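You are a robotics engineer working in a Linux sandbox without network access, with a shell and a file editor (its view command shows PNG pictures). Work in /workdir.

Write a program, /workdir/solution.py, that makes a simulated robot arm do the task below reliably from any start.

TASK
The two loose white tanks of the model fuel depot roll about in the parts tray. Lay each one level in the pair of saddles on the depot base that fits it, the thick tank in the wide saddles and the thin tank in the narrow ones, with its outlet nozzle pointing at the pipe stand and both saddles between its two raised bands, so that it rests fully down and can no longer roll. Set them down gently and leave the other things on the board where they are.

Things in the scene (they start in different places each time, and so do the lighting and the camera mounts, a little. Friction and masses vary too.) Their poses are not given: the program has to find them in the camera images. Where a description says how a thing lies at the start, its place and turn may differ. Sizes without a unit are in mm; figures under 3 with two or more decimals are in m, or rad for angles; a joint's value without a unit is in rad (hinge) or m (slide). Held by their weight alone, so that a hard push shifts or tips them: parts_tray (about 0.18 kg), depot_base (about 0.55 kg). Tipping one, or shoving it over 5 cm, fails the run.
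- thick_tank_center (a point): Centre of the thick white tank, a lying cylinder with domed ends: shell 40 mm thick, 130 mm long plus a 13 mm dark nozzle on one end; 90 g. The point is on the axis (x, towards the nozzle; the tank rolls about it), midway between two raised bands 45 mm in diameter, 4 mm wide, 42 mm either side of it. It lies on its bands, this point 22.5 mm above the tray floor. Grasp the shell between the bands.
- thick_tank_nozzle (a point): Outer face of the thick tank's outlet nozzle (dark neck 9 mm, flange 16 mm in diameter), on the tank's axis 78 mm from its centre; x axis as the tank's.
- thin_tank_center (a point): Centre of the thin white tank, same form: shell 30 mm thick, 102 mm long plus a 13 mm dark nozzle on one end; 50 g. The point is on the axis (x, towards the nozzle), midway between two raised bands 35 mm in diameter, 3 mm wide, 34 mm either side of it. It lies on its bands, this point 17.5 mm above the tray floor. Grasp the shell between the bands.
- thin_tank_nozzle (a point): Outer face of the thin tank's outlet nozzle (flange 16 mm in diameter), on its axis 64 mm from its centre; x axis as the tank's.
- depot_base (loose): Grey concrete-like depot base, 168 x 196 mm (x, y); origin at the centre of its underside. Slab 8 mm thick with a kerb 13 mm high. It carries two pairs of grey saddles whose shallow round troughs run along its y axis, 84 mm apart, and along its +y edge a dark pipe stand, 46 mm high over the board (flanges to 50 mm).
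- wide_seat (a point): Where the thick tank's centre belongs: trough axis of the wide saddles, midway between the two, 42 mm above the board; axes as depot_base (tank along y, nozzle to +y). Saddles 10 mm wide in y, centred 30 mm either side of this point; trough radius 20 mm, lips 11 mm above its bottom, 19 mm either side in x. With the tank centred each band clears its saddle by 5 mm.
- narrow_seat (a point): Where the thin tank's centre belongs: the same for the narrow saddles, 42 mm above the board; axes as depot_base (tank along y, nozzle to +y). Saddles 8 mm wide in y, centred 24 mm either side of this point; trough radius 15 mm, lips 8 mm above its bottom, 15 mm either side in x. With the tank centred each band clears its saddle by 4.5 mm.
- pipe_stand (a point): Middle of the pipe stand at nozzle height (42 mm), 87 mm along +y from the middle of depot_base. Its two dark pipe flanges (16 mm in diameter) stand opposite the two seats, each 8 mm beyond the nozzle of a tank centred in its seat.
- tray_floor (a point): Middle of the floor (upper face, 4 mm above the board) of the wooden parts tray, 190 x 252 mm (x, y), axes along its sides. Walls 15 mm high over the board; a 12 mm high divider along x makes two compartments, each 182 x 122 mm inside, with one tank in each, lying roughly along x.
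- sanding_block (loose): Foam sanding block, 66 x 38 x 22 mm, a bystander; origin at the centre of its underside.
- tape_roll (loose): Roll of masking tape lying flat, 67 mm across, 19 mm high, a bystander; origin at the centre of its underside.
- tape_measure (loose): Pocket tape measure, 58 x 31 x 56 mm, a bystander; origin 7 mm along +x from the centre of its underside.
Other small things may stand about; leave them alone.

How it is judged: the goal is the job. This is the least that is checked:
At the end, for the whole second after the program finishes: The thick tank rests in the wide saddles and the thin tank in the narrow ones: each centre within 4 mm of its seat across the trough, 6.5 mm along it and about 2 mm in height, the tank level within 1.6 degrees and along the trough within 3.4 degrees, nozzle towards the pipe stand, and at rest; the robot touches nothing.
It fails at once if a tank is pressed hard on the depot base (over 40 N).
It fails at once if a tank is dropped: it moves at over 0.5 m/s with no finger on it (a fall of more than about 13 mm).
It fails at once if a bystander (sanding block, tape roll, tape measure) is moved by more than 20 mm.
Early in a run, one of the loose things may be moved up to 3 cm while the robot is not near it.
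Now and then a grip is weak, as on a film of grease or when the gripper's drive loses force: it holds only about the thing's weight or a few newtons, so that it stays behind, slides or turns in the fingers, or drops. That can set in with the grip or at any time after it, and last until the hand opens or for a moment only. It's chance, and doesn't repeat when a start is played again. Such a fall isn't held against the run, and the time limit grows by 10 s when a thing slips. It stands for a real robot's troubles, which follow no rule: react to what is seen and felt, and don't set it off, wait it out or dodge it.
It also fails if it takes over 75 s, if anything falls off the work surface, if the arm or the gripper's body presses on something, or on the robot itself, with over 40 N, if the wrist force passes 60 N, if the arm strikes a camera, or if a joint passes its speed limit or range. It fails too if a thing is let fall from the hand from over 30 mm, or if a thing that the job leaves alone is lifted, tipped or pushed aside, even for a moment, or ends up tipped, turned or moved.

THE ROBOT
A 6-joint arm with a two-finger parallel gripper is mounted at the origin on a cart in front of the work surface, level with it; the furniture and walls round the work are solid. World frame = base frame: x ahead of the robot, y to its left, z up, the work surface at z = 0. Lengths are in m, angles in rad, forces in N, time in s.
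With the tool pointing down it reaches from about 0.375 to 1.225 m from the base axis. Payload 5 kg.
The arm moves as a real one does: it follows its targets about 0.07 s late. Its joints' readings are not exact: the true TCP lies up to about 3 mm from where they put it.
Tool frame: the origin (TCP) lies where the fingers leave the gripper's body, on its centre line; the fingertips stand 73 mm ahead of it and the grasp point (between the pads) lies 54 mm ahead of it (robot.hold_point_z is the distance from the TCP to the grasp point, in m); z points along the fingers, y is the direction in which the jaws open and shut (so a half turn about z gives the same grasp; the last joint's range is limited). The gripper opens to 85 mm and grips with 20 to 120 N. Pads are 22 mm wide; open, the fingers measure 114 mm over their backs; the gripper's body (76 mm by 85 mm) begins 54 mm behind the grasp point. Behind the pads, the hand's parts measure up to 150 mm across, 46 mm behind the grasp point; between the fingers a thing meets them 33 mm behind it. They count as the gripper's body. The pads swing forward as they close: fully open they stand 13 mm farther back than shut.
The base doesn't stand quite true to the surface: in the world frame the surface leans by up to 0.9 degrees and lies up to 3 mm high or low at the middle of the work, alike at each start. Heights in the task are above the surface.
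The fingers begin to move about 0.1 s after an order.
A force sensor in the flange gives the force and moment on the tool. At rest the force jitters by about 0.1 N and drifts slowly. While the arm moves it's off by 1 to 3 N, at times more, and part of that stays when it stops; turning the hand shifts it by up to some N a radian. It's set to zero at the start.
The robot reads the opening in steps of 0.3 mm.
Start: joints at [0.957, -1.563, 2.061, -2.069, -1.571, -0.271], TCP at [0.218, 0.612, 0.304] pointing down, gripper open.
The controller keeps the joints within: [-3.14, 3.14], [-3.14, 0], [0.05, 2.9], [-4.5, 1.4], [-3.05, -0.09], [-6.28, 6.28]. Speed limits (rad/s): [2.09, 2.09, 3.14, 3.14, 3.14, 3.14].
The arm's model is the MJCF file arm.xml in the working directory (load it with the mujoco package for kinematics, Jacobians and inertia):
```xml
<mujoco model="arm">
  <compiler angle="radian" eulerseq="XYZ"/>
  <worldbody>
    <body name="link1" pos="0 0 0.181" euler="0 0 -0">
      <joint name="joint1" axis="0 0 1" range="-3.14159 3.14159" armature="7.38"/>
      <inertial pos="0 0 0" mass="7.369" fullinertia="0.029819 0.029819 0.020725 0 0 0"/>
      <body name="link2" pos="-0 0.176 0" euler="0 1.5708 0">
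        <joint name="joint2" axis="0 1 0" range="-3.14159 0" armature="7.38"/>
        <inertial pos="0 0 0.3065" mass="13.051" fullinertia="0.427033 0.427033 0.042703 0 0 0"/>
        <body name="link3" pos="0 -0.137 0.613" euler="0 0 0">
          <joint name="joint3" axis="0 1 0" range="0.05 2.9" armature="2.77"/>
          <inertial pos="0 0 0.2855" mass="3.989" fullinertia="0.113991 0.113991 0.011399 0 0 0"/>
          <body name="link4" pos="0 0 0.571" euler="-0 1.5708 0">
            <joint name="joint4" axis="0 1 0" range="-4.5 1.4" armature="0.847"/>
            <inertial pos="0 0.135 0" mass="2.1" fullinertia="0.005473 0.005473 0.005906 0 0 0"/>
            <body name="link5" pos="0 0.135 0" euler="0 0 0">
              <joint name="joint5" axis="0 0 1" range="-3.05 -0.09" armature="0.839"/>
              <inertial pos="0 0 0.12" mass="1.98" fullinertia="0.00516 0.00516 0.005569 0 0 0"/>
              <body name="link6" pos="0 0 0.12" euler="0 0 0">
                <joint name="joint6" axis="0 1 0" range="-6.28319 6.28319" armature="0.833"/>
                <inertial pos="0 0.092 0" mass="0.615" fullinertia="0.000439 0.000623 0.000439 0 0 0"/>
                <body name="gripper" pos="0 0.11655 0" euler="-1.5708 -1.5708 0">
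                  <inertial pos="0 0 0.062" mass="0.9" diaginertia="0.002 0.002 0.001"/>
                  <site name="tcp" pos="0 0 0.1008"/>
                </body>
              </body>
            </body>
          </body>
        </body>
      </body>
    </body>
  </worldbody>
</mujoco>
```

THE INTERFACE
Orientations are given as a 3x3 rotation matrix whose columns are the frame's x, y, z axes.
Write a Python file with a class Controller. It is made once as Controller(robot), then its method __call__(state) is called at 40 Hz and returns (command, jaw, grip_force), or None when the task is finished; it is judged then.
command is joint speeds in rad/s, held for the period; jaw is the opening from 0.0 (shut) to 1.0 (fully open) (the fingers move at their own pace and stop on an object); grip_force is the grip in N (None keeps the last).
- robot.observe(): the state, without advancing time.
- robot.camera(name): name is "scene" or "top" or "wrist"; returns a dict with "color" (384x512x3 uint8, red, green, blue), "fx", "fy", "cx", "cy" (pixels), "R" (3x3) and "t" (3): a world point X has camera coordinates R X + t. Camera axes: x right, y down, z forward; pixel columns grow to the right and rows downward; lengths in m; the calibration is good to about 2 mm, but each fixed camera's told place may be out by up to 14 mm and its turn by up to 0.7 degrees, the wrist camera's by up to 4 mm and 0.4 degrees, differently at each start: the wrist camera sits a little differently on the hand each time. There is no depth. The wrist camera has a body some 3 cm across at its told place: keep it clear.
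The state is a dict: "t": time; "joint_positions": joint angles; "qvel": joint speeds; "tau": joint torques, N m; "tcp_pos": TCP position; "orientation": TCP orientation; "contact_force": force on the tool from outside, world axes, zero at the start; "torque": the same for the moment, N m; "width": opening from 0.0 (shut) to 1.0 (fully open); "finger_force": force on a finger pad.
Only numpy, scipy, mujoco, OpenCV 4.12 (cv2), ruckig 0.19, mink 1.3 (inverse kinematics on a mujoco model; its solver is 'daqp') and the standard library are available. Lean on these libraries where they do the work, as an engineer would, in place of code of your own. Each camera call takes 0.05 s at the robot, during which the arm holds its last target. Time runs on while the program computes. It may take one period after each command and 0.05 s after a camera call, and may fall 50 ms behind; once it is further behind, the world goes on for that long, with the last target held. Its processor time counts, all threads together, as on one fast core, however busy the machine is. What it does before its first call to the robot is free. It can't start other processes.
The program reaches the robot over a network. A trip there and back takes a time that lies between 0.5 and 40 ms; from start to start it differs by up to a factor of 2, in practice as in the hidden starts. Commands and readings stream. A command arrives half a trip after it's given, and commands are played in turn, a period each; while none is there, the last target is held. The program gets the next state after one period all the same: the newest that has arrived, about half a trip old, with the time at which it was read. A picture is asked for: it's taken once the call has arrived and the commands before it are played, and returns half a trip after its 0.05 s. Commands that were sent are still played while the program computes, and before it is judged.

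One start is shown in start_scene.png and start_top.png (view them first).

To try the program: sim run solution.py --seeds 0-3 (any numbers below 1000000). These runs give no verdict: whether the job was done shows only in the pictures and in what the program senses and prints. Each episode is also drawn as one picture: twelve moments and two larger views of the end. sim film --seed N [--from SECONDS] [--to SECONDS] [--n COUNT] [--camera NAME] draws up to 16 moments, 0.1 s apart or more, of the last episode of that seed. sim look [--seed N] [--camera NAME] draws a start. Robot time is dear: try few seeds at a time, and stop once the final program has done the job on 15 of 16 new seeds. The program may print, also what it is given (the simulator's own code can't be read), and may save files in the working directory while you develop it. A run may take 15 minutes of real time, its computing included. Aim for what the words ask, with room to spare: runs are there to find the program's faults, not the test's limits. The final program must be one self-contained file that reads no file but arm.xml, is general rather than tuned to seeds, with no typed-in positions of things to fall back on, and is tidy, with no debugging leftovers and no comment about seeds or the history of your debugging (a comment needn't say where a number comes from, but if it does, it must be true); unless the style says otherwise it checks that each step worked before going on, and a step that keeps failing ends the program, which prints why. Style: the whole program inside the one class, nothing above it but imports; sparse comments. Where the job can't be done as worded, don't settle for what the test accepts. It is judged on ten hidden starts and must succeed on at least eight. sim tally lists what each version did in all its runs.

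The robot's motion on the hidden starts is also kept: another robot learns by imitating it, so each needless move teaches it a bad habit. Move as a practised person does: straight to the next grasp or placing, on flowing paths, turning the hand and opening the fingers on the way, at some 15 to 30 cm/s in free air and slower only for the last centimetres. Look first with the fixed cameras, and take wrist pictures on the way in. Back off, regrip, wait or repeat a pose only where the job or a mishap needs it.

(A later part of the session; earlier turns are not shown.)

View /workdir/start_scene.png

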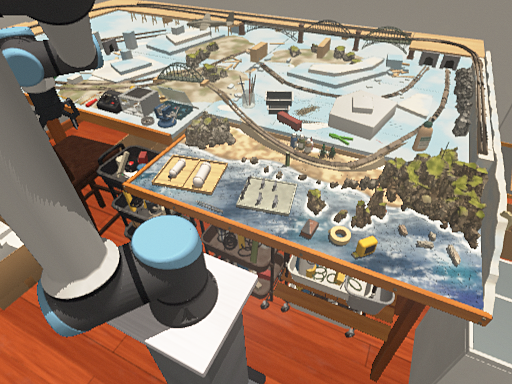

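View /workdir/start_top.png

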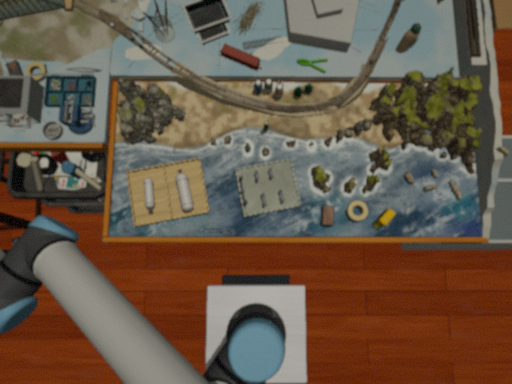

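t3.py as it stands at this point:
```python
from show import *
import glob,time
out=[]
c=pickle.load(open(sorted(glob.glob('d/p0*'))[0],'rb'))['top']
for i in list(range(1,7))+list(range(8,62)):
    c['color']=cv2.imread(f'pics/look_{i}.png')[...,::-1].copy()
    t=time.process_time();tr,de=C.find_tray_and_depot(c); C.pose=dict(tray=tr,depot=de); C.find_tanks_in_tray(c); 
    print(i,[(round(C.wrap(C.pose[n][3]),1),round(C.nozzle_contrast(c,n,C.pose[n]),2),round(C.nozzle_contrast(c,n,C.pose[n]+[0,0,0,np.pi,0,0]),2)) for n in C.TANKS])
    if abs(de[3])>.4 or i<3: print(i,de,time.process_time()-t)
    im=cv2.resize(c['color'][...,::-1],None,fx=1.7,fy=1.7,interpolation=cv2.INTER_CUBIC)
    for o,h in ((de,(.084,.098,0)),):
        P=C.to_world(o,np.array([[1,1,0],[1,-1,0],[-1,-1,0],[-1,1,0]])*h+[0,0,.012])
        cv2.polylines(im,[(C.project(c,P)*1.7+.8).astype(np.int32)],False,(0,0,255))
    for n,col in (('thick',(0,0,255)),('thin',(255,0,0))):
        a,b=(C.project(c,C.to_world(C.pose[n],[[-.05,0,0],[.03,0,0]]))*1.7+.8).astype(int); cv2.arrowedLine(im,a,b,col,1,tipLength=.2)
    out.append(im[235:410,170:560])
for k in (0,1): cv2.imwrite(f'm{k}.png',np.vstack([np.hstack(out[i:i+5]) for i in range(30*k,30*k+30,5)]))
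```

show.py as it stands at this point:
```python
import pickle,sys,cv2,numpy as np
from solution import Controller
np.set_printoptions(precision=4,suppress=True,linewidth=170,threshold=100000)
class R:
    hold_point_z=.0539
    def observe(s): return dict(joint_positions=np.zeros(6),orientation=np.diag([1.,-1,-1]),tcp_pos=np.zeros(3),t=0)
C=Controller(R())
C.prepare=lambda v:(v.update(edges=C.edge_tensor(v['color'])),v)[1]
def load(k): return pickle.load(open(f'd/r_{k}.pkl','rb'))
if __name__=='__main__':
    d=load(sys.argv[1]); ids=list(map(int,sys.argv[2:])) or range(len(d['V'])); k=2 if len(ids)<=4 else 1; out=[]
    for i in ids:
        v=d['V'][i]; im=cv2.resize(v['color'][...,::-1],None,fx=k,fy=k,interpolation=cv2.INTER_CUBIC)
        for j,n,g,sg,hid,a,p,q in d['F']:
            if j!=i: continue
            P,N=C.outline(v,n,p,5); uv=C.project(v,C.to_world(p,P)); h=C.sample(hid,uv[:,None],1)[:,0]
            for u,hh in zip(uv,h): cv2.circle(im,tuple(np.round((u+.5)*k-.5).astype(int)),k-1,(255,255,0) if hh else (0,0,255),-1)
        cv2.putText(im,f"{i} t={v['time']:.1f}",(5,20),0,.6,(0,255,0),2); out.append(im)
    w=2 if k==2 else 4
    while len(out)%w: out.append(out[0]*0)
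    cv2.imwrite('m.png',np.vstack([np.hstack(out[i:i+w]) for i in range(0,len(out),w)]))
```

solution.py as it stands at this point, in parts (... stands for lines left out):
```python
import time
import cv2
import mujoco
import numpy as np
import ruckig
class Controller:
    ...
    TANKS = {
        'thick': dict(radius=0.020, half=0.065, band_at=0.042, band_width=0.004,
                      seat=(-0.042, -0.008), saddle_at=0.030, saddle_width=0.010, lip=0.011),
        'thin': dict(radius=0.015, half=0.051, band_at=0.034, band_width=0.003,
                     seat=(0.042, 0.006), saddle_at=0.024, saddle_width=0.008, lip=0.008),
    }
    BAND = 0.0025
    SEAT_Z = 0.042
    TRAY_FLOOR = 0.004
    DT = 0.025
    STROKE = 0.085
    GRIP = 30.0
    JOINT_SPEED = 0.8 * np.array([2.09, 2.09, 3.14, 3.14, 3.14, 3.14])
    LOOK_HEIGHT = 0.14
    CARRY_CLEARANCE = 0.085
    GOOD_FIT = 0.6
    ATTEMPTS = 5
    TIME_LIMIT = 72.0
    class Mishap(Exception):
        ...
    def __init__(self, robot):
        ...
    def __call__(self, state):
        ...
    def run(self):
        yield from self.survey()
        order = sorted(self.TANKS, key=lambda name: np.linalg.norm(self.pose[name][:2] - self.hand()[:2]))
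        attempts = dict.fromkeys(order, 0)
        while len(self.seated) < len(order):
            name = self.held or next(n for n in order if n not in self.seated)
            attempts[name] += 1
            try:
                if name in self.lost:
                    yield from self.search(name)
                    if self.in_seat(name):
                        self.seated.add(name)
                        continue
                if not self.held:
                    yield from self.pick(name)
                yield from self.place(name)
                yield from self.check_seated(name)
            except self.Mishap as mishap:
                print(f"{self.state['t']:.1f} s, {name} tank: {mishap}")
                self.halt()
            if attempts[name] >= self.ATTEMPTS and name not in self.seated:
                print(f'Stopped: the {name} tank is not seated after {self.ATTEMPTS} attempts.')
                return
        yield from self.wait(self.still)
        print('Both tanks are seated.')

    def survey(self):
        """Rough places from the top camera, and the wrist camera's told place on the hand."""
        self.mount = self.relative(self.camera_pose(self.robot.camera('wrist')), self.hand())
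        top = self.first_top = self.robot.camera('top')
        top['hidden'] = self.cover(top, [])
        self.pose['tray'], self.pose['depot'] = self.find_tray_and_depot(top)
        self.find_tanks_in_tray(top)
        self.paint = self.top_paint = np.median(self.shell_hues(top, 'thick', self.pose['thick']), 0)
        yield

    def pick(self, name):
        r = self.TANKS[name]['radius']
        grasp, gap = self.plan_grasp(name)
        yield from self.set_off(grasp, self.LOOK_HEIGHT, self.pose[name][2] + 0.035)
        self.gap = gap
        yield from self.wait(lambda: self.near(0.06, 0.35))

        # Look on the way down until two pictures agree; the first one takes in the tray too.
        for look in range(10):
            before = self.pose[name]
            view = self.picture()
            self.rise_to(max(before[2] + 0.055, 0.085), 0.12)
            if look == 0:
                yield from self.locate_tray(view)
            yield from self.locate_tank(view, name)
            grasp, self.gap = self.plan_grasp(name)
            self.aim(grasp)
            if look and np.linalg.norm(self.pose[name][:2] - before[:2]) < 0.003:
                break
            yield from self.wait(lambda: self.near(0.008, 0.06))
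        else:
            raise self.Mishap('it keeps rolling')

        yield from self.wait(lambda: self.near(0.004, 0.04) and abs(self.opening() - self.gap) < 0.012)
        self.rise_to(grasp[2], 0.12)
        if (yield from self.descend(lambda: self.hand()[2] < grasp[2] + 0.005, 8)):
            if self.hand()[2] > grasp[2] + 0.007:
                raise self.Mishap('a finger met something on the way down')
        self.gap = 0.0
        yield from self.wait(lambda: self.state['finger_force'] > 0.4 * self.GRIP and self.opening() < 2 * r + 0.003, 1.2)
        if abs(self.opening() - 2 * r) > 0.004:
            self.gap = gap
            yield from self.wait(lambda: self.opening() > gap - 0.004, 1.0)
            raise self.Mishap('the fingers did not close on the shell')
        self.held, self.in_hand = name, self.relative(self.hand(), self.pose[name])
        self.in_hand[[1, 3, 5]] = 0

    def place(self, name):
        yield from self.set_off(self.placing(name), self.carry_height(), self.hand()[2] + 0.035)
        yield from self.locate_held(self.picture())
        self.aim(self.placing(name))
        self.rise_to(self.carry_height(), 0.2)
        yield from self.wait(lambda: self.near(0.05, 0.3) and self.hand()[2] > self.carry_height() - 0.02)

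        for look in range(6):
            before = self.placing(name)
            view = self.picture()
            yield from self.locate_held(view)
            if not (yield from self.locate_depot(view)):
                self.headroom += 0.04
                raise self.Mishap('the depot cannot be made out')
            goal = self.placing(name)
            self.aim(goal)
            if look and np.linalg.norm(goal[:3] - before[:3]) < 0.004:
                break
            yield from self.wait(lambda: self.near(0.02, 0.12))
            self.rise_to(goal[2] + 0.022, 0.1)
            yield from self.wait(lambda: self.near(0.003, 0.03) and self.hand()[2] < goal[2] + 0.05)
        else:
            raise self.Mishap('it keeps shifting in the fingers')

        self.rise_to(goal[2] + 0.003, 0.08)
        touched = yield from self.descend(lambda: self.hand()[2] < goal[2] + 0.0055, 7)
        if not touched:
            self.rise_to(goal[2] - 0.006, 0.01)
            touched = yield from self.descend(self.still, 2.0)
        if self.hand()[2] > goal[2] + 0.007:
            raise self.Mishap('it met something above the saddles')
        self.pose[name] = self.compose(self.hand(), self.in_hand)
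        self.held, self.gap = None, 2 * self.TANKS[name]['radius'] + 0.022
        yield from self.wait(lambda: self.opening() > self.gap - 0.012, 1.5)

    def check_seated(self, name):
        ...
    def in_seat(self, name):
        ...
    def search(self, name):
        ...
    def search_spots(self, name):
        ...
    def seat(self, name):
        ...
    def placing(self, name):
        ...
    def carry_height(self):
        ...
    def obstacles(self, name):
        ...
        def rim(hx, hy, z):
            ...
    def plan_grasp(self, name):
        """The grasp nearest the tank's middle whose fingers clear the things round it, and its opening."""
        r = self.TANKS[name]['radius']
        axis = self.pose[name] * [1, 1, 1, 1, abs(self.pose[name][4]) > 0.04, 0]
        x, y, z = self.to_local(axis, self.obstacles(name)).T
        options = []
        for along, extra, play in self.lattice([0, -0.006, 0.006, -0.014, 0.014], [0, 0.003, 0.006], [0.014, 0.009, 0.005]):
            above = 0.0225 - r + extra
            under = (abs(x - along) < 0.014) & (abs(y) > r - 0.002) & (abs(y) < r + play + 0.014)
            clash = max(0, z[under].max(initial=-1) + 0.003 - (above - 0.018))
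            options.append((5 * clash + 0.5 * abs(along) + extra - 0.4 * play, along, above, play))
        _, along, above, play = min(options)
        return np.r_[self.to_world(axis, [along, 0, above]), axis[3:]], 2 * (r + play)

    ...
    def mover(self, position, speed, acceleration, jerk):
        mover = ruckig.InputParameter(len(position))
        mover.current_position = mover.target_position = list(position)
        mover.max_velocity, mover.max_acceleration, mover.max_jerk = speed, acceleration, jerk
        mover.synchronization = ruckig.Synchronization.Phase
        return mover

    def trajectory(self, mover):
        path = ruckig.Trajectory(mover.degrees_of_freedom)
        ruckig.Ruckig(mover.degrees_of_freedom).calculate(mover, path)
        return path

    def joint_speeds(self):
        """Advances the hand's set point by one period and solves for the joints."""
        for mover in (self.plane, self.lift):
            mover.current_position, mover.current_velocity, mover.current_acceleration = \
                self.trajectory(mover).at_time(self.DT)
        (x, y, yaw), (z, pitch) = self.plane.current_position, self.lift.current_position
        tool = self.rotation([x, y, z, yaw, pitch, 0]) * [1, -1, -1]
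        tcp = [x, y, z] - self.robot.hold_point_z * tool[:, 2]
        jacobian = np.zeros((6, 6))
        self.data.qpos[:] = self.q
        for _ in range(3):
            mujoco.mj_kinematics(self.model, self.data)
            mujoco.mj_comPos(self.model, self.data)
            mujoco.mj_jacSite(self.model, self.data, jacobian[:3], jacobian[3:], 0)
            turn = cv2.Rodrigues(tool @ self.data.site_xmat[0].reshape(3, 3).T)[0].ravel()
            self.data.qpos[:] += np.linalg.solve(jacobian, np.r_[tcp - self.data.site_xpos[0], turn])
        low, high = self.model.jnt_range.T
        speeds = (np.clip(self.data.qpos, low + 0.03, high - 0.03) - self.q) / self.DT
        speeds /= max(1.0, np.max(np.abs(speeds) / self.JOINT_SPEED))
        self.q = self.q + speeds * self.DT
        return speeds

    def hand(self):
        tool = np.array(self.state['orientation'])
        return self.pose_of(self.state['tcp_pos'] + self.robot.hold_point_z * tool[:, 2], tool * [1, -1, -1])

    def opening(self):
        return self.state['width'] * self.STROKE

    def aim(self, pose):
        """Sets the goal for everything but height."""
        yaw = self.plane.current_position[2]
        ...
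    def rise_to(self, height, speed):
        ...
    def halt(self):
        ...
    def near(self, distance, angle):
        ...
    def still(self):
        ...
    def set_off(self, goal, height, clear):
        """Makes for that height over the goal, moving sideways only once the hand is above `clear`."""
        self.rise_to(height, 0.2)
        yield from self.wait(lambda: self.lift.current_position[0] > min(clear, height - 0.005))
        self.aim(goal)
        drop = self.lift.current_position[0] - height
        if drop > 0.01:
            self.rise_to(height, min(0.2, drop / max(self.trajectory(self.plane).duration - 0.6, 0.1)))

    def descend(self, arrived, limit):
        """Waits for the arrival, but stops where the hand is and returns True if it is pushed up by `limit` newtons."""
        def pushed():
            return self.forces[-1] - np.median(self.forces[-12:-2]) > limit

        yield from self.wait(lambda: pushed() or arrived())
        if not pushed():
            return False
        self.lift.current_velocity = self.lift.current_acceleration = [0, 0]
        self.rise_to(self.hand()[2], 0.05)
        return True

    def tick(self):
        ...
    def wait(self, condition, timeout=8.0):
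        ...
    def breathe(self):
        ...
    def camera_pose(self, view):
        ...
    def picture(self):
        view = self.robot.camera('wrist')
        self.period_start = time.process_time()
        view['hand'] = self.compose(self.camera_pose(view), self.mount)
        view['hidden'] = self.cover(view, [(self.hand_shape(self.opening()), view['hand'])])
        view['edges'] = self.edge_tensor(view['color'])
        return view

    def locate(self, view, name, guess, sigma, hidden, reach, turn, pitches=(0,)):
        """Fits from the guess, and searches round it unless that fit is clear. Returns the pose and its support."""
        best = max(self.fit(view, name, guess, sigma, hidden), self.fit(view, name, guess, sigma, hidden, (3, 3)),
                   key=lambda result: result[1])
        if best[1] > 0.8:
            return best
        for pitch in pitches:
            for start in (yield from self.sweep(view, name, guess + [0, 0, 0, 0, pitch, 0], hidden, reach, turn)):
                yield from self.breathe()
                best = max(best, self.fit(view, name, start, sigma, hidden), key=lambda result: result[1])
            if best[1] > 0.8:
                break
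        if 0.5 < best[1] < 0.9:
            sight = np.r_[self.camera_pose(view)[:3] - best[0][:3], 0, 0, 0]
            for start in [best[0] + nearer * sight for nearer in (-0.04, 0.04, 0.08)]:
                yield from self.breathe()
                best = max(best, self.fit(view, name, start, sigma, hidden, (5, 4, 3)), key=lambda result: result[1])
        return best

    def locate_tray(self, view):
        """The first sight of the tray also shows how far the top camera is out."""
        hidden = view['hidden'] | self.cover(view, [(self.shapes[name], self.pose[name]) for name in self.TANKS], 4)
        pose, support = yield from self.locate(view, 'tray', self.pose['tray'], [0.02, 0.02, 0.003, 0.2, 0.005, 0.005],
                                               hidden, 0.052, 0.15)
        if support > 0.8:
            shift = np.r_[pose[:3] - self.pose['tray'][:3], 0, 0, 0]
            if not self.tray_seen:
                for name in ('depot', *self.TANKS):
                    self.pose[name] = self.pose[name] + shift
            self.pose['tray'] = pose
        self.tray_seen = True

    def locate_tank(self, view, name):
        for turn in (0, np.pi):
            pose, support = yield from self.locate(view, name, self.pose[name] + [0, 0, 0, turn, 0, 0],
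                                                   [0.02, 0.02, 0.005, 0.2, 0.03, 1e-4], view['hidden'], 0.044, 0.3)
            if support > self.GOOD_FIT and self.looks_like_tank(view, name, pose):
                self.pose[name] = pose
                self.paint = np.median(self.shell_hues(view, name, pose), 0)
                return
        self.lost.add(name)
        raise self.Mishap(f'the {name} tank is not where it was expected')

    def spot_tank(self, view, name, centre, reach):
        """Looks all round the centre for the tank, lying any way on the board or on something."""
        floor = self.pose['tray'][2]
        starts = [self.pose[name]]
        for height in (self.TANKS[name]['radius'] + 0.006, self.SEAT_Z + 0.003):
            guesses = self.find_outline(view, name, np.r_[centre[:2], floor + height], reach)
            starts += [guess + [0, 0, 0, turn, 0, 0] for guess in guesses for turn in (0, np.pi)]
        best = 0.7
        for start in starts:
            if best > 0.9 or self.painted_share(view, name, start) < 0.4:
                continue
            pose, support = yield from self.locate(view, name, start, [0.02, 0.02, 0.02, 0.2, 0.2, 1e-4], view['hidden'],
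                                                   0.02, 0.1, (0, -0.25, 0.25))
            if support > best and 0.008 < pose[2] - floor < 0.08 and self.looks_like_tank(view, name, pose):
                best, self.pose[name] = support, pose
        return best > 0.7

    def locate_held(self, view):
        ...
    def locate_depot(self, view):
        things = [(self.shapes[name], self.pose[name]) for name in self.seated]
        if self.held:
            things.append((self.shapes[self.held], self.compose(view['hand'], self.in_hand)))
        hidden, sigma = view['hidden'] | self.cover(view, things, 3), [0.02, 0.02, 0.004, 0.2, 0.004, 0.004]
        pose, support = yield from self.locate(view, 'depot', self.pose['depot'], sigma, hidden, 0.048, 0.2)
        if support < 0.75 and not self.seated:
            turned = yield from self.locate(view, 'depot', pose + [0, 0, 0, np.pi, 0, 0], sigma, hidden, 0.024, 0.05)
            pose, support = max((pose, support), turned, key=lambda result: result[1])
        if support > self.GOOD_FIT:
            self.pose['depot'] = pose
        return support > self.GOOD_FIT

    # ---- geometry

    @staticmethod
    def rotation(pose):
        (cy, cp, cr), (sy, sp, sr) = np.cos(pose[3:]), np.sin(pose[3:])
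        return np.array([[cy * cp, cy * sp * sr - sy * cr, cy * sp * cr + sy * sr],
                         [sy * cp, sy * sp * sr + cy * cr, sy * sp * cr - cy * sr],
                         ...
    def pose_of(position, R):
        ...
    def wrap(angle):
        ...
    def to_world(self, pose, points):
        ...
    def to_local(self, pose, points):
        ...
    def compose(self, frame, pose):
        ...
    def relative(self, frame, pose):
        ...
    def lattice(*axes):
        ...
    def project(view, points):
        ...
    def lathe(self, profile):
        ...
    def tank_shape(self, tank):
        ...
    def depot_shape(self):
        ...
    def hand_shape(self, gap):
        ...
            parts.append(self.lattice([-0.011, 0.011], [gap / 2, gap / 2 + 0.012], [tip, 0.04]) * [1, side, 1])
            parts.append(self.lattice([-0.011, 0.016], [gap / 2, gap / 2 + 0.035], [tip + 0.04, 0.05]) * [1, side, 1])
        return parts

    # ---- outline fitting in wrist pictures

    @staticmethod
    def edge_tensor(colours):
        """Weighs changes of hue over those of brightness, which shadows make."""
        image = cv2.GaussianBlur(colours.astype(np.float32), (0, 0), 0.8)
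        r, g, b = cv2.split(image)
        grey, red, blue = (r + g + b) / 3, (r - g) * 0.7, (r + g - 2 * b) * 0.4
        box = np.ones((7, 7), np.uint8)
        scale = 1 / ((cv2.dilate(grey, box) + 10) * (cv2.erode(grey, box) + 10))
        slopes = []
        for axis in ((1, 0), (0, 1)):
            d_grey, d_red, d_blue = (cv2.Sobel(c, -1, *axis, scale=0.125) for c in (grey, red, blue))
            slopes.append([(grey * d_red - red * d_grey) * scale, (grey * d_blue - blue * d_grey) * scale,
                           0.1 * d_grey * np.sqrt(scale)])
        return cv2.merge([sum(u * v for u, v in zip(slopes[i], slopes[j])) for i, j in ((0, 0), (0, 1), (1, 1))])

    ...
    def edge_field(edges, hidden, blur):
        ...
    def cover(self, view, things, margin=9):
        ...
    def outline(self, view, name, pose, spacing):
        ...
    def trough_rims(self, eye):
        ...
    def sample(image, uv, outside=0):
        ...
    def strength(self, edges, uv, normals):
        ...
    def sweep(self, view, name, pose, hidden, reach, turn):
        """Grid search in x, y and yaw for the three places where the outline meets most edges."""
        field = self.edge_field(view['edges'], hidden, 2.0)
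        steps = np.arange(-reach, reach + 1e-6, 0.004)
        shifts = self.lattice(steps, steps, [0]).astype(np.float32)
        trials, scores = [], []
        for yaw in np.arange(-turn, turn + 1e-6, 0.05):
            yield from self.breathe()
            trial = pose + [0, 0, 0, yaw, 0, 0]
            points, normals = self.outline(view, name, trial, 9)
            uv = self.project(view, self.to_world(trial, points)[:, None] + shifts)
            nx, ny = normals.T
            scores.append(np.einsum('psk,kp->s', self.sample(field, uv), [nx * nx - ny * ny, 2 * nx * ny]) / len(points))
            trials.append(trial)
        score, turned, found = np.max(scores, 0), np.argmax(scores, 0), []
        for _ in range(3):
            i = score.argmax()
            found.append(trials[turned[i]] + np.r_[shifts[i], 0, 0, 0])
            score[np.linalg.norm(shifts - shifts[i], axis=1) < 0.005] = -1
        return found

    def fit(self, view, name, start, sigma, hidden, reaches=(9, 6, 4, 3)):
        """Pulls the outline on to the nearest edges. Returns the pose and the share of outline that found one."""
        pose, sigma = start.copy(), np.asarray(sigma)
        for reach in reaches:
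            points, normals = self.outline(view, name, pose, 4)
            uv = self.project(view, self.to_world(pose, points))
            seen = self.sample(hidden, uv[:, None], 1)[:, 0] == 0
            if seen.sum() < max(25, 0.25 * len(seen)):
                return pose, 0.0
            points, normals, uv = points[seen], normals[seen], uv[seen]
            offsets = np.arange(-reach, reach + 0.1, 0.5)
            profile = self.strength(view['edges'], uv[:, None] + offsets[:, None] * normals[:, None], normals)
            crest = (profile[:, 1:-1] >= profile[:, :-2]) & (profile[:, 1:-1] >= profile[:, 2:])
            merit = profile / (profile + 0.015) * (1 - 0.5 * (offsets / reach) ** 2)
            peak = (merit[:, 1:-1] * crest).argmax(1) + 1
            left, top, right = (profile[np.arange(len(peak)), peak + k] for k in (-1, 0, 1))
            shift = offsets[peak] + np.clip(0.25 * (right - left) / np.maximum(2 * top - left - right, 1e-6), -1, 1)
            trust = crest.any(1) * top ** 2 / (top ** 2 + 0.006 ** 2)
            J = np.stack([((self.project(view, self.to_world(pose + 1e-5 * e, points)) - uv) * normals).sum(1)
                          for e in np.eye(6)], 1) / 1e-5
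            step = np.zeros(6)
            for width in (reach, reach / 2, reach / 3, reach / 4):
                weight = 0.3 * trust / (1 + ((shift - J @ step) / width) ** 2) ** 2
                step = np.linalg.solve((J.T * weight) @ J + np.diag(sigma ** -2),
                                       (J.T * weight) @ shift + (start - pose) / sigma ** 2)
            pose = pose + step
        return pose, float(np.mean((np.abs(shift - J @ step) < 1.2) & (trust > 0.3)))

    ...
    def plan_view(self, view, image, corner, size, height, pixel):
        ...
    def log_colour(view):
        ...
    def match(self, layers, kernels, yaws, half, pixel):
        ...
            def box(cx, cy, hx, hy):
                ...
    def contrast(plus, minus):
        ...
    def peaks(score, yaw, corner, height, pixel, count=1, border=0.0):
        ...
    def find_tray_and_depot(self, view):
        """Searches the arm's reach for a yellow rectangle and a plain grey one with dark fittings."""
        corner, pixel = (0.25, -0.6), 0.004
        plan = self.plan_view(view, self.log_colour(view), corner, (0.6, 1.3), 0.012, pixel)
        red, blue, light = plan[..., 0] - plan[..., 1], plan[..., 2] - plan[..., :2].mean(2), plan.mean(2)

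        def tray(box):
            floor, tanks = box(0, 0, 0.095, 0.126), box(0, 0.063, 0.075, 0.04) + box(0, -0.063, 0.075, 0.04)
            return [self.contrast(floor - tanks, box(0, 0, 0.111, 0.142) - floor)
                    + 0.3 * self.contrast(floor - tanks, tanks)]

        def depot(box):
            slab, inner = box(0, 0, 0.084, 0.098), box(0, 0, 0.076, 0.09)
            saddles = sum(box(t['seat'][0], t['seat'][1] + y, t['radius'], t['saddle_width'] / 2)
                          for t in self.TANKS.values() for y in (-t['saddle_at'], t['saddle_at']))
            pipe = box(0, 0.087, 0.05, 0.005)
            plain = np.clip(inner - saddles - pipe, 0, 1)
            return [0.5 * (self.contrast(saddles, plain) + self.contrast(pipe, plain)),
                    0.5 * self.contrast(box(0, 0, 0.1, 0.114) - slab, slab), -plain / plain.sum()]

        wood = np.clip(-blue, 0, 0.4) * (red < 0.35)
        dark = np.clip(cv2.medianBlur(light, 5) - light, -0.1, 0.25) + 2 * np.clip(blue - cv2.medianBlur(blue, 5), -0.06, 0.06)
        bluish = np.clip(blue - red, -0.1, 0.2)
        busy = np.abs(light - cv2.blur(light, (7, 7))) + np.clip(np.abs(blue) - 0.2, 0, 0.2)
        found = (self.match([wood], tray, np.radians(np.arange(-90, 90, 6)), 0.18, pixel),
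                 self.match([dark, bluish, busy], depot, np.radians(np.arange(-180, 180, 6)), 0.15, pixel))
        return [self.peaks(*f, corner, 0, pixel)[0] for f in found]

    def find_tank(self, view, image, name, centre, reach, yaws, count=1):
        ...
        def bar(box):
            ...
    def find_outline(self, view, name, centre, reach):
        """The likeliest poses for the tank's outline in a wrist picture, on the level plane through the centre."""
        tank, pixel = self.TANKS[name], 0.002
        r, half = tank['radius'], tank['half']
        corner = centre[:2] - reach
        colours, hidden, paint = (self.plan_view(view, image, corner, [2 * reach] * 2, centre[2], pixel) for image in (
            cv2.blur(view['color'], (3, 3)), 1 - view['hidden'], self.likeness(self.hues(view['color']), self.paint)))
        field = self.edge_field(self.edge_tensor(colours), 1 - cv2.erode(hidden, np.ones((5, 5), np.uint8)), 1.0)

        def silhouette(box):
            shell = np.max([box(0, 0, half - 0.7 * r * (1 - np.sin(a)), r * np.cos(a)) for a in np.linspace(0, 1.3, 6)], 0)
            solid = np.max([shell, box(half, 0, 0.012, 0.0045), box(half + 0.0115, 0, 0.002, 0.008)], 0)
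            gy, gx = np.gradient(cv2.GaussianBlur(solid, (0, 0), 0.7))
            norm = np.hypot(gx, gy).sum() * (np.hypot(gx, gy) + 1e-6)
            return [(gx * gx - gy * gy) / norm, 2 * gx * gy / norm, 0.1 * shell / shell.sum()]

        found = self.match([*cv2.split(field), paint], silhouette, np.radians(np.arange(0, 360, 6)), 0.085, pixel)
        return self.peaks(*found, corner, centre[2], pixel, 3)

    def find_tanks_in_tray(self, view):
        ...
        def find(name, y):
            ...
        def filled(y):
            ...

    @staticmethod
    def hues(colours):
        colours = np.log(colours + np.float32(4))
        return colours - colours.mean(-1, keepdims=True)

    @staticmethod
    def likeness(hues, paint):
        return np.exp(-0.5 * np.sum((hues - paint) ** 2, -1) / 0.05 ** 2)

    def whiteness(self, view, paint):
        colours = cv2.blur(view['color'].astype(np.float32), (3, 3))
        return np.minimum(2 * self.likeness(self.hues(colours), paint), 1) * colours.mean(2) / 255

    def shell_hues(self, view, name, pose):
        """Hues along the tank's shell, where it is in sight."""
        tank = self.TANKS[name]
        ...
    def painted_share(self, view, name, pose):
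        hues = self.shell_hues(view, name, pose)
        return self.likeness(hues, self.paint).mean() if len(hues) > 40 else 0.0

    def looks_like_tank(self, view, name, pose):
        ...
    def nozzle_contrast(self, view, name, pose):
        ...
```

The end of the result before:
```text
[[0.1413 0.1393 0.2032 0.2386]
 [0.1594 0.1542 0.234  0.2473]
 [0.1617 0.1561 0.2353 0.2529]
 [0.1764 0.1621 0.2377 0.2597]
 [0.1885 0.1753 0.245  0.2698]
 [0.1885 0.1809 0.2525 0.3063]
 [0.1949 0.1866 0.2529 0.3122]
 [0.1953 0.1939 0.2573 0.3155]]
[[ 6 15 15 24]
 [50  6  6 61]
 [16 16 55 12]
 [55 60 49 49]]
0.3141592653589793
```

```bash
cd /workdir; python -c "
from show import *
for k,a,b in ((78248,8.3,9.5),(78248,14.6,15.7)):
  L=load(k)['L']; L=L[(L[:,0]>a)&(L[:,0]<b)]; print((L[:,[0,3,7,8,9,10,11,12]]*[1,1e3,1e3,1,1,1,1e3,1]).round(2))"
```

```text
[[ 8.32 72.49 65.93 -2.08 -0.    0.34 38.74 30.29]
 [ 8.35 70.61 63.93 -1.96 -0.49  0.69 38.74 30.29]
 [ 8.38 68.69 61.93 -1.78 -0.41  0.43 38.74 30.29]
 [ 8.4  66.67 59.93 -1.66 -0.17 -0.39 38.74 30.29]
 [ 8.43 64.69 57.93 -1.51 -0.34 -0.31 38.74 30.29]
 [ 8.45 62.71 55.93 -1.44 -0.81 -0.19 38.74 30.29]
 [ 8.48 60.68 53.97 -2.11 -0.34 -0.07 38.74 30.29]
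 [ 8.5  58.68 52.17 -1.68 -0.47 -0.58 38.74 30.29]
 [ 8.52 56.65 50.64 -1.6   0.   -0.71 38.74 30.29]
 [ 8.55 54.72 49.52 -1.57 -0.95 -0.77 38.74 30.29]
 [ 8.57 52.97 48.85 -2.01 -0.95 -1.46 38.74 30.29]
 [ 8.6  51.35 48.53 -2.21 -0.45 -1.35 38.74 30.29]
 [ 8.62 50.04 48.42 -2.14 -0.2  -1.06 38.74 30.29]
 [ 8.65 49.18 48.42 -1.78 -1.01 -1.54 38.74 30.29]
 [ 8.68 48.66 48.38 -1.95 -0.92 -1.01 38.74 30.29]
 [ 8.7  48.38 48.2  -1.96 -0.88 -1.16 38.74 30.29]
 [ 8.72 48.25 47.96 -2.38 -0.31 -0.63 38.74 30.29]
 [ 8.75 48.16 47.71 -2.06 -0.83 -0.3  38.74 30.29]
 [ 8.78 48.08 47.46 -1.96 -0.79 -0.41 38.74 30.29]
 [ 8.8  47.91 47.21 -2.13 -0.53 -0.49 38.74 30.29]
 [ 8.82 47.71 46.96 -1.64 -0.63 -0.09 38.74 30.29]
 [ 8.85 47.47 46.71 -2.3  -0.78  0.02 38.74 30.29]
 [ 8.88 47.24 46.46 -2.15 -0.93 -0.07 38.74 30.29]
 [ 8.9  47.01 46.21 -2.33 -1.1  -0.24 38.74 30.29]
 [ 8.93 46.76 46.23 -1.12 -0.38  2.01 38.74 30.51]
 [ 8.95 46.62 46.36 -1.38  0.18  6.51 38.74 30.93]
 [ 8.98 46.55 46.57 -4.68  1.68 12.89 38.74 31.49]
 [ 9.   46.52 46.73 -5.05  1.89 13.01 38.74 31.55]
 [ 9.02 46.6  46.76 -3.22  0.87  7.82 38.74 31.02]
 [ 9.05 46.64 46.76 -1.77 -1.21  0.14 41.28  0.  ]
 [ 9.07 46.7  46.76 -2.03 -0.92  0.52 44.77  0.  ]
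 [ 9.1  46.75 46.76 -1.58 -1.02  0.4  48.26  0.  ]
 [ 9.12 46.76 46.79 -1.76 -0.81  0.4  52.07  0.  ]
 [ 9.15 46.78 46.93 -1.94 -0.93  0.26 55.56  0.  ]
 [ 9.18 46.78 47.33 -1.98 -0.85  0.28 59.37  0.  ]
 [ 9.2  46.82 48.1  -1.34 -1.02  0.26 61.6   0.  ]
 [ 9.22 46.99 49.37 -1.68 -0.5  -0.03 61.91  0.  ]
 [ 9.25 47.32 51.19 -1.76 -0.69 -0.29 61.91  0.  ]
 [ 9.28 48.   53.59 -1.34 -0.05 -0.45 61.91  0.  ]
 [ 9.3  49.06 56.54 -1.3   0.27 -1.18 61.91  0.  ]
 [ 9.32 50.64 60.03 -1.73 -0.45 -0.59 61.91  0.  ]
 [ 9.35 52.78 63.97 -1.33 -0.79 -0.46 61.91  0.  ]
 [ 9.38 55.43 68.21 -1.38 -0.78  0.14 61.91  0.  ]
 [ 9.4  58.65 72.68 -1.78  0.13  0.11 61.91  0.  ]
 [ 9.48 67.3  77.43 -0.44 -0.34  1.42 61.91  0.  ]]
[[ 14.61  56.92  54.25  -2.01  -0.14  -0.91  28.89  29.96]
 [ 14.63  55.75  54.17  -1.96  -0.59  -0.97  28.89  29.96]
 [ 14.66  54.87  54.16  -1.82  -0.33  -0.53  28.89  29.96]
 [ 14.68  54.36  54.11  -1.75  -0.56  -0.53  28.89  29.96]
 [ 14.71  54.07  53.92  -1.56  -0.19  -0.38  28.89  29.96]
 [ 14.73  53.97  53.67  -1.67  -0.23  -0.03  28.89  29.96]
 [ 14.76  53.88  53.42  -1.46  -0.45   0.37  28.89  29.96]
 [ 14.78  53.83  53.17  -1.58   0.07   0.19  28.89  29.96]
 [ 14.81  53.63  52.92  -1.81  -0.28  -0.22  28.89  29.96]
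 [ 14.83  53.43  52.67  -2.15  -0.05   0.23  28.89  29.96]
 [ 14.86  53.23  52.42  -2.37  -0.11  -0.01  28.89  29.96]
 [ 14.88  53.    52.17  -2.21  -0.39   0.13  28.89  29.96]
 [ 14.91  52.71  51.92  -2.41  -0.07  -0.42  28.89  29.96]
 [ 14.93  52.47  51.67  -2.05  -0.33  -0.29  28.89  29.96]
 [ 14.96  52.23  51.42  -1.64  -0.24  -0.02  28.89  29.96]
 [ 14.98  51.96  51.17  -1.93  -0.55  -0.38  28.89  29.96]
 [ 15.01  51.75  50.92  -1.39  -0.67  -0.5   28.89  29.96]
 [ 15.03  51.51  50.67  -1.59  -0.18  -0.37  28.89  29.96]
 [ 15.06  51.25  50.42  -1.03  -0.59   0.13  28.89  29.96]
 [ 15.08  50.98  50.17  -1.01  -0.96  -0.07  28.89  29.96]
 [ 15.11  50.75  49.92  -1.7   -0.88  -0.24  28.89  29.96]
 [ 15.13  50.48  49.67  -1.96  -0.76   0.15  28.89  29.96]
 [ 15.16  50.22  49.7   -2.45  -0.48   3.29  28.89  30.32]
 [ 15.18  50.04  49.83  -8.27   1.74  16.32  28.89  31.56]
 [ 15.21  49.98  50.03 -11.29   3.21  22.65  28.89  32.17]
 [ 15.23  50.04  50.19 -11.6    2.92  21.38  28.89  32.05]
 [ 15.26  50.08  50.22  -8.54   1.91  14.79  28.89  31.35]
 [ 15.28  50.14  50.22  -1.56  -0.85   0.64  31.12   0.  ]
 [ 15.31  50.2   50.22  -1.3   -0.62   0.66  34.61   0.  ]
 [ 15.33  50.23  50.22  -1.51  -0.77   0.82  38.42   0.  ]
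 [ 15.36  50.28  50.24  -1.71  -0.66   1.    41.91   0.  ]
 [ 15.38  50.21  50.39  -1.45  -1.     0.95  45.72   0.  ]
 [ 15.41  50.25  50.78  -1.64  -0.4    1.01  49.21   0.  ]
 [ 15.43  50.29  51.56  -1.15  -0.93   0.51  51.44   0.  ]
 [ 15.46  50.44  52.82  -1.77  -0.59   0.52  52.07   0.  ]
 [ 15.48  50.8   54.65  -1.52  -0.11   0.11  52.07   0.  ]
 [ 15.51  51.41  57.04  -1.71  -0.04  -0.34  52.07   0.  ]
 [ 15.53  52.55  60.    -1.88  -0.22  -1.1   52.07   0.  ]
 [ 15.56  54.05  63.49  -1.88   0.66  -1.76  52.07   0.  ]
 [ 15.58  56.2   67.42  -1.91  -1.28  -1.2   52.07   0.  ]
 [ 15.61  58.86  71.67  -2.22  -0.58  -1.22  52.07   0.  ]
 [ 15.63  62.06  76.1   -1.42  -0.74  -1.49  52.07   0.  ]]
```

```bash
cd /workdir; python - <<'E'
s=open('solution.py').read()
def rep(a,b):
    global s
    assert s.count(a)==1,(a,s.count(a)); s=s.replace(a,b)
def between(a,b,new):
    global s
    i=s.index(a); j=s.index(b,i); s=s[:i]+new+s[j:]
rep("GRIP = 30.0","GRIP = 25.0")
# ruckig
between("    def trajectory","    def joint_speeds",'''    def trajectory(self, mover):
        solver, path = ruckig.Ruckig(mover.degrees_of_freedom), ruckig.Trajectory(mover.degrees_of_freedom)
        try:
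            mover.synchronization = ruckig.Synchronization.Phase
            solver.calculate(mover, path)
        except ruckig.RuckigError:
            mover.synchronization = ruckig.Synchronization.No
            solver.calculate(mover, path)
        return path

''')
rep("""        mover.synchronization = ruckig.Synchronization.Phase
        return mover""","        return mover")
rep("""            mover.current_position, mover.current_velocity, mover.current_acceleration = \\
                self.trajectory(mover).at_time(self.DT)
""","""            path, rest = self.trajectory(mover), [0] * mover.degrees_of_freedom
            motion = path.at_time(self.DT) if path.duration > self.DT else (mover.target_position, rest, rest)
            mover.current_position, mover.current_velocity, mover.current_acceleration = motion
""")
# touch
rep("""        self.lift.current_velocity = self.lift.current_acceleration = [0, 0]
        self.rise_to(self.hand()[2], 0.05)
""","""        height = self.hand()[2] + 0.0002
        self.lift.current_position = [height, self.lift.current_position[1]]
        self.lift.current_velocity = self.lift.current_acceleration = [0, 0]
        self.rise_to(height, 0.05)
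""")
rep("""            self.rise_to(goal[2] + 0.022, 0.1)
            yield from self.wait(lambda: self.near(0.003, 0.03) and self.hand()[2] < goal[2] + 0.05)
""","""            self.rise_to(goal[2] + 0.018, 0.1)
            yield from self.wait(lambda: self.near(0.003, 0.03) and self.hand()[2] < goal[2] + 0.036)
""")
between("        self.rise_to(goal[2] + 0.003, 0.08)","        if self.hand()[2] > goal[2] + 0.007","""        # Creep for the last millimetres, or from where the grip falters and the tank may have slid.
        self.rise_to(goal[2] + 0.002, 0.06)
        if not (yield from self.descend(lambda: self.height() < goal[2] + 0.0028 or self.grip_weak(), 5)):
            self.rise_to(goal[2] - 0.005, 0.006)
            yield from self.descend(self.still, 2)
""")
rep("""    def opening(self):""","""    def height(self):
        return self.lift.current_position[0]

    def grip_weak(self):
        return self.state['finger_force'] < 0.5 * self.GRIP

    def opening(self):""")
rep("lambda: self.lift.current_position[0] > min","lambda: self.height() > min")
rep("drop = self.lift.current_position[0] - height","drop = self.height() - height")
rep("""        self.rise_to(grasp[2], 0.12)
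        if (yield from self.descend(lambda: self.hand()[2] < grasp[2] + 0.005, 8)):
            if self.hand()[2] > grasp[2] + 0.007:
                raise self.Mishap('a finger met something on the way down')
""","""        self.rise_to(grasp[2], 0.12)
        if careful:
            yield from self.wait(lambda: self.height() < grasp[2] + 0.05)
            self.rise_to(grasp[2], 0.02)
        touched = yield from self.descend(lambda: self.hand()[2] < grasp[2] + (0.001 if careful else 0.005), 6)
        if touched and self.hand()[2] > grasp[2] + 0.007:
            raise self.Mishap('a finger met something on the way down')
""")
rep("def pick(self, name):","def pick(self, name, careful):")
rep("self.pick(name)","self.pick(name, careful=attempts[name] > 1)")
rep("abs(self.pose[name][4]) > 0.04","abs(self.pose[name][4]) > 0.06")
rep("lambda: self.state['finger_force'] > 0.4 * self.GRIP and self.opening() < 2 * r + 0.003, 1.2","lambda: not self.grip_weak() and self.opening() < 2 * r + 0.003, 0.8")
# paint
rep("self.paint = self.top_paint = np","self.top_paint = np")
rep("""        return self.likeness(hues, self.paint).mean() if len(hues) > 40 else 0.0
""","""        return self.likeness(hues, self.paint).mean() if len(hues) > 40 else 0.0
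""")
rep('''    def likeness(hues, paint):
        return''','''    def likeness(hues, paint):
        """1 for the paint's hue and while that is unknown, falling off to 0."""
        if paint is None:
            return np.ones(hues.shape[:-1], np.float32)
        return''')
# polish only tanks
rep("if 0.5 < best[1] < 0.9:","if name in self.TANKS and 0.5 < best[1] < 0.9:")
# edges
rep('''    def edge_tensor(colours):
        """Weighs changes of hue over those of brightness, which shadows make."""''','''    def edge_tensor(colours, brightness):
        """Edges of hue, plus that share of the edges of brightness, which shadows make too."""''')
rep("0.1 * d_grey * np.sqrt(scale)","brightness * d_grey * np.sqrt(scale)")
rep("self.edge_tensor(colours), 1 -","self.edge_tensor(colours, 0.1), 1 -")
rep("        view['edges'] = self.edge_tensor(view['color'])\n        return view\n",'''        view['edges'] = {}
        return view

    def edges(self, view, name):
        """A tank may have the hue of what is behind it; the kerbs of the tray and depot cast shadows like their outline."""
        brightness = 0.1 if name in self.TANKS else 0.035
        if brightness not in view['edges']:
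            view['edges'][brightness] = self.edge_tensor(view['color'], brightness)
        return view['edges'][brightness]
''')
rep("self.edge_field(view['edges'], hidden, 2.0)","self.edge_field(self.edges(view, name), hidden, 2.0)")
rep("self.strength(view['edges'], uv","self.strength(self.edges(view, name), uv")
# tray z
rep("[0.02, 0.02, 0.003, 0.2, 0.005, 0.005],\n                                               hidden, 0.052, 0.15)","sigma, hidden, 0.052, 0.15)")
rep("        pose, support = yield from self.locate(view, 'tray'","        sigma = [0.02, 0.02, 1e-4 if self.tray_seen else 0.003, 0.2, 1e-4, 1e-4]\n        pose, support = yield from self.locate(view, 'tray'")
# depot
between("        pose, support = yield from self.locate(view, 'depot', self.pose","    # ---- geometry",'''        for turn in (0, np.pi):
            pose, support = yield from self.locate(view, 'depot', self.pose['depot'] + [0, 0, 0, turn, 0, 0], sigma,
                                                   hidden, 0.048, 0.2)
            if support > self.GOOD_FIT and self.fittings_share(view, pose, hidden) > 0.6:
                self.pose['depot'] = pose
                return True
        return False

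    def fittings_share(self, view, pose, hidden):
        """The share of the pipe and saddles at that pose which stands out from the slab."""
        def colours(points):
            uv = self.project(view, self.to_world(pose, points))[:, None]
            seen = self.sample(view['color'], uv)[self.sample(hidden, uv, 1) == 0]
            return self.hues(seen) + 0.04 * np.log(seen.mean(1, keepdims=True) + 4)

        fittings = [self.lattice(np.linspace(-0.036, 0.036, 30), [0.087], [0.021])]
        for t in self.TANKS.values():
            x, y = t['seat']
            fittings.append(self.lattice(x + np.linspace(-0.008, 0.008, 8), [y - t['saddle_at'], y + t['saddle_at']],
                                         [self.SEAT_Z - t['radius']]))
        fittings = colours(np.concatenate(fittings))
        slab = colours(self.lattice(np.linspace(-0.07, 0.07, 15), np.linspace(-0.08, 0.07, 15), [0.008]))
        if len(fittings) < 12 or len(slab) < 20:
            return 0.0
        return np.mean(np.linalg.norm(fittings - np.median(slab, 0), axis=1) > 0.025)

''')
between("        def depot(box):","        wood = np.clip",'''        def depot(box):
            fittings, _, rim, plain = self.depot_templates(box, 0.016)
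            return [0.5 * fittings, 0.5 * rim, -plain]

''')
rep("        return [self.peaks(*f, corner, 0, pixel)[0] for f in found]\n",'''        tray_pose, depot_pose = (self.peaks(*f, corner, 0, pixel)[0] for f in found)
        return tray_pose, self.orient_depot(view, depot_pose)

    def depot_templates(self, box, margin):
        """Contrast of the fittings with the slab, of the pipe alone and of a margin round the slab; the bare slab."""
        slab, pipe = box(0, 0, 0.084, 0.098), box(0, 0.087, 0.05, 0.005)
        saddles = sum(box(t['seat'][0], t['seat'][1] + y, t['radius'], t['saddle_width'] / 2)
                      for t in self.TANKS.values() for y in (-t['saddle_at'], t['saddle_at']))
        plain = np.clip(box(0, 0, 0.076, 0.09) - saddles - pipe, 0, 1)
        return (self.contrast(saddles, plain) + self.contrast(pipe, plain), self.contrast(pipe, plain),
                self.contrast(box(0, 0, 0.084 + margin, 0.098 + margin) - slab, slab), plain / plain.sum())

    def orient_depot(self, view, pose):
        """A finer match against the slab's own hue, which settles the end that the pipe stand is at."""
        corner, pixel = pose[:2] - 0.16, 0.002
        plan = self.plan_view(view, self.log_colour(view), corner, (0.32, 0.32), 0.02, pixel)
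        light = plan.mean(2)
        hues = cv2.GaussianBlur(plan - light[..., None], (0, 0), 1)
        hues -= np.median(hues[45:115, 45:115], (0, 1))
        layers = [np.clip(hues[..., 2], -0.01, 0.04), -0.1 * light, np.minimum(np.linalg.norm(hues, axis=2), 0.06)]
        yaws = pose[3] + self.lattice([0, np.pi], np.arange(-2, 3) * 0.04).sum(1)
        found = self.match(layers, lambda box: self.depot_templates(box, 0.01)[:3], yaws, 0.135, pixel)
        return self.peaks(*found, corner, 0, pixel, border=0.14)[0]
''')
open('solution.py','w').write(s)
t=open('show.py').read()
t=t.replace("C.edge_tensor(v['color'])","{}"); open('show.py','w').write(t)
E
cat > t9.py <<'E'
from show import *
def run(g):
    try:
        while 1: next(g)
    except StopIteration as e: return e.value
rng=np.random.default_rng(0)
T={68044:[445.8,30.2,-2,-126],78248:[473.3,-46.5,1,100],77747:[491.5,-18,-4.2,-37.5],28608:[479.2,306.2,1.6,-109.6],13598:[498.5,-31.7,-1,-121],'s1a':[463.2,332,-.9,208]}
for k,tr in T.items():
    d=load(k); tr=np.r_[tr,0,0]/1000; done=set()
    for i,n,g,s,h,a,p,q in d['F']:
        if n!='depot' or i in done: continue
        done.add(i); v=C.prepare(d['V'][i]); o=[]
        for j in range(4):
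            g=tr+np.r_[rng.uniform(-.03,.03,2),rng.uniform(-.002,.002),rng.uniform(-.1,.1),0,0]*(j>0)
            p,q=run(C.locate(v,'depot',g,s,h,*a)); o.append(f"{np.round((p-tr)[:3]*1000).astype(int)} {q:.2f} {C.fittings_share(v,p,h):.2f}")
        p,q=run(C.locate(v,'depot',tr+[0,0,0,np.pi,0,0],s,h,*a))
        print(k,i,round(v['hand'][2],3),' | '.join(o),f'  flip {q:.2f} {C.fittings_share(v,p,h):.2f}')
E
python t9.py; python t3.py | grep -v np.float
```

```text
68044 4 0.11 [15  0  0] 0.64 1.00 | [15  0  0] 0.63 1.00 | [15  0  0] 0.64 1.00 | [15  0  0] 0.64 1.00   flip 0.77 0.00
68044 5 0.079 [11  8 -1] 1.00 0.00 | [11  8 -1] 1.00 0.00 | [11  8 -1] 1.00 0.00 | [11  8 -1] 1.00 0.00   flip 0.44 0.89
68044 6 0.053 [13  1  0] 0.77 1.00 | [13  1  0] 0.77 1.00 | [13  1  0] 0.77 1.00 | [13  1  0] 0.78 1.00   flip 0.87 0.00
68044 7 0.054 [-3  7  0] 1.00 0.00 | [-3  7  0] 1.00 0.00 | [-3  7  0] 1.00 0.00 | [-3  7  0] 1.00 0.00   flip 0.38 0.23
68044 8 0.061 [0 1 0] 0.84 1.00 | [0 1 0] 0.84 1.00 | [0 1 0] 0.84 1.00 | [0 1 0] 0.84 1.00   flip 0.87 0.00
68044 9 0.061 [-3  7  0] 0.99 0.00 | [-3  7  0] 0.99 0.00 | [-3  7  0] 0.99 0.00 | [-3  7  0] 0.99 0.00   flip 0.46 0.87
68044 11 0.095 [0 0 0] 0.85 1.00 | [0 0 0] 0.85 1.00 | [0 0 0] 0.85 1.00 | [0 0 0] 0.85 1.00   flip 0.97 0.00
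68044 12 0.088 [-3  7 -1] 1.00 0.00 | [-3  7 -1] 1.00 0.00 | [-3  7 -1] 1.00 0.00 | [-3  7 -1] 1.00 0.00   flip 0.44 0.87
68044 13 0.062 [0 0 0] 0.84 1.00 | [0 0 0] 0.84 1.00 | [0 0 0] 0.84 1.00 | [0 0 0] 0.84 1.00   flip 0.93 0.00
68044 14 0.06 [-3  6  0] 1.00 0.00 | [-3  6  0] 1.00 0.00 | [-3  6  0] 1.00 0.00 | [-3  6  0] 1.00 0.00   flip 0.44 0.87
68044 15 0.064 [0 0 0] 0.84 1.00 | [0 0 0] 0.84 1.00 | [0 0 0] 0.84 1.00 | [0 0 0] 0.84 1.00   flip 0.92 0.00
68044 16 0.064 [-3  6  0] 1.00 0.00 | [-3  6  0] 1.00 0.00 | [-3  6  0] 1.00 0.00 | [-3  6  0] 1.00 0.00   flip 0.44 0.87
68044 18 0.097 [0 0 0] 0.87 1.00 | [0 0 0] 0.87 1.00 | [0 0 0] 0.87 1.00 | [0 0 0] 0.87 1.00   flip 0.95 0.00
68044 19 0.097 [ 0  0 -1] 0.88 1.00 | [ 0  0 -1] 0.86 1.00 | [ 0  0 -1] 0.86 1.00 | [ 0  0 -1] 0.88 1.00   flip 0.92 0.00
78248 3 0.11 [ 2 -1  0] 0.81 1.00 | [ 2 -1  0] 0.81 1.00 | [ 2 -1  0] 0.81 1.00 | [ 2 -1  0] 0.81 1.00   flip 0.68 0.93
78248 4 0.095 [ 0  0 -1] 0.87 1.00 | [ 0  0 -1] 0.87 1.00 | [ 0  0 -1] 0.87 1.00 | [ 0  0 -1] 0.87 1.00   flip 0.87 1.00
78248 5 0.059 [0 1 0] 0.83 1.00 | [0 1 0] 0.83 1.00 | [0 1 0] 0.83 1.00 | [0 1 0] 0.83 1.00   flip 0.90 1.00
78248 9 0.111 [ 1 -1  0] 0.88 1.00 | [ 1 -1  0] 0.88 1.00 | [ 1 -1  0] 0.88 1.00 | [ 1 -1  0] 0.89 1.00   flip 1.00 0.00
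78248 10 0.099 [0 0 0] 0.85 1.00 | [0 0 0] 0.85 1.00 | [0 0 0] 0.85 1.00 | [0 0 0] 0.85 1.00   flip 0.76 0.00
78248 11 0.062 [0 0 0] 0.79 1.00 | [0 0 0] 0.79 1.00 | [0 0 0] 0.79 1.00 | [0 0 0] 0.80 1.00   flip 0.00 0.00
77747 5 0.103 [ 2  0 -1] 0.86 1.00 | [ 2  0 -1] 0.86 1.00 | [ 2  0 -1] 0.84 1.00 | [ 2  0 -1] 0.86 1.00   flip 0.85 0.00
77747 6 0.085 [0 0 0] 0.86 1.00 | [0 0 0] 0.86 1.00 | [0 0 0] 0.86 1.00 | [0 0 0] 0.86 1.00   flip 0.85 1.00
77747 7 0.053 [0 0 0] 0.82 1.00 | [0 0 0] 0.82 1.00 | [0 0 0] 0.82 1.00 | [0 0 0] 0.82 1.00   flip 0.92 1.00
28608 3 0.11 [0 0 0] 0.79 1.00 | [0 0 0] 0.79 1.00 | [0 0 0] 0.79 1.00 | [0 0 0] 0.79 1.00   flip 0.52 0.54
28608 4 0.08 [0 0 0] 0.87 1.00 | [0 0 0] 0.87 1.00 | [0 0 0] 0.87 1.00 | [0 0 0] 0.87 1.00   flip 0.88 0.00
28608 5 0.063 [0 0 0] 0.81 1.00 | [0 0 0] 0.81 1.00 | [0 0 0] 0.81 1.00 | [0 0 0] 0.81 1.00   flip 0.83 0.00
28608 9 0.111 [0 0 0] 0.99 0.00 | [0 0 0] 0.99 0.00 | [0 0 0] 0.99 0.00 | [0 0 0] 0.99 0.00   flip 0.62 0.68
28608 10 0.096 [0 0 0] 0.86 1.00 | [0 0 0] 0.87 1.00 | [0 0 0] 0.86 1.00 | [0 0 0] 0.86 1.00   flip 0.99 0.00
28608 11 0.059 [0 0 1] 0.85 1.00 | [0 0 1] 0.85 1.00 | [0 0 0] 0.85 1.00 | [0 0 0] 0.85 1.00   flip 0.99 0.00
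13598 3 0.108 [ 0 -1  0] 0.89 1.00 | [ 0 -1  0] 0.88 1.00 | [ 0 -1  0] 0.88 1.00 | [ 0 -1  0] 0.89 1.00   flip 0.75 1.00
13598 4 0.075 [0 1 0] 0.87 1.00 | [0 1 0] 0.87 1.00 | [0 1 0] 0.87 1.00 | [0 1 0] 0.87 1.00   flip 0.77 1.00
13598 5 0.055 [0 0 1] 0.86 1.00 | [0 0 1] 0.86 1.00 | [7 0 0] 0.58 1.00 | [0 0 1] 0.86 1.00   flip 0.84 1.00
13598 9 0.109 [ 1 -1 -1] 0.88 1.00 | [ 1 -1 -1] 0.87 1.00 | [ 1 -1 -1] 0.88 1.00 | [ 1 -1 -1] 0.88 1.00   flip 1.00 0.00
13598 10 0.096 [ 0  0 -1] 0.85 1.00 | [ 0  0 -1] 0.84 1.00 | [ 0  0 -1] 0.84 1.00 | [ 0  0 -1] 0.85 1.00   flip 0.63 0.00
13598 11 0.059 [0 0 0] 0.80 1.00 | [0 0 0] 0.80 1.00 | [0 0 0] 0.80 1.00 | [ 8 -1 -1] 0.60 1.00   flip 0.42 0.24
s1a 3 0.11 [-1  1  0] 0.79 1.00 | [-1  1  0] 0.79 1.00 | [-1  1  0] 0.79 1.00 | [-1  1  0] 0.79 1.00   flip 0.70 0.82
s1a 4 0.097 [0 0 0] 0.85 1.00 | [0 0 0] 0.85 1.00 | [0 0 0] 0.85 1.00 | [0 0 0] 0.85 1.00   flip 0.89 0.00
s1a 5 0.06 [0 0 0] 0.81 1.00 | [0 0 0] 0.81 1.00 | [-7 -2  0] 0.60 1.00 | [0 0 0] 0.81 1.00   flip 0.83 0.00
s1a 9 0.109 [-1  1  0] 1.00 0.00 | [-1  1  0] 1.00 0.00 | [-1  1  0] 1.00 0.00 | [  2 -12   0] 0.77 0.00   flip 0.71 0.29
s1a 10 0.091 [0 1 0] 0.83 1.00 | [0 1 0] 0.83 1.00 | [0 1 0] 0.83 1.00 | [0 1 0] 0.83 1.00   flip 1.00 0.00
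s1a 11 0.056 [0 1 0] 0.81 1.00 | [-9 -1  0] 0.59 1.00 | [0 1 0] 0.81 1.00 | [0 1 0] 0.81 1.00   flip 0.99 0.00
1 [0.468  0.372  0.     0.1694 0.     0.    ] 0.6601481599999999
2 [ 0.494  -0.038   0.     -0.1447  0.      0.    ] 0.6243309800000001
```

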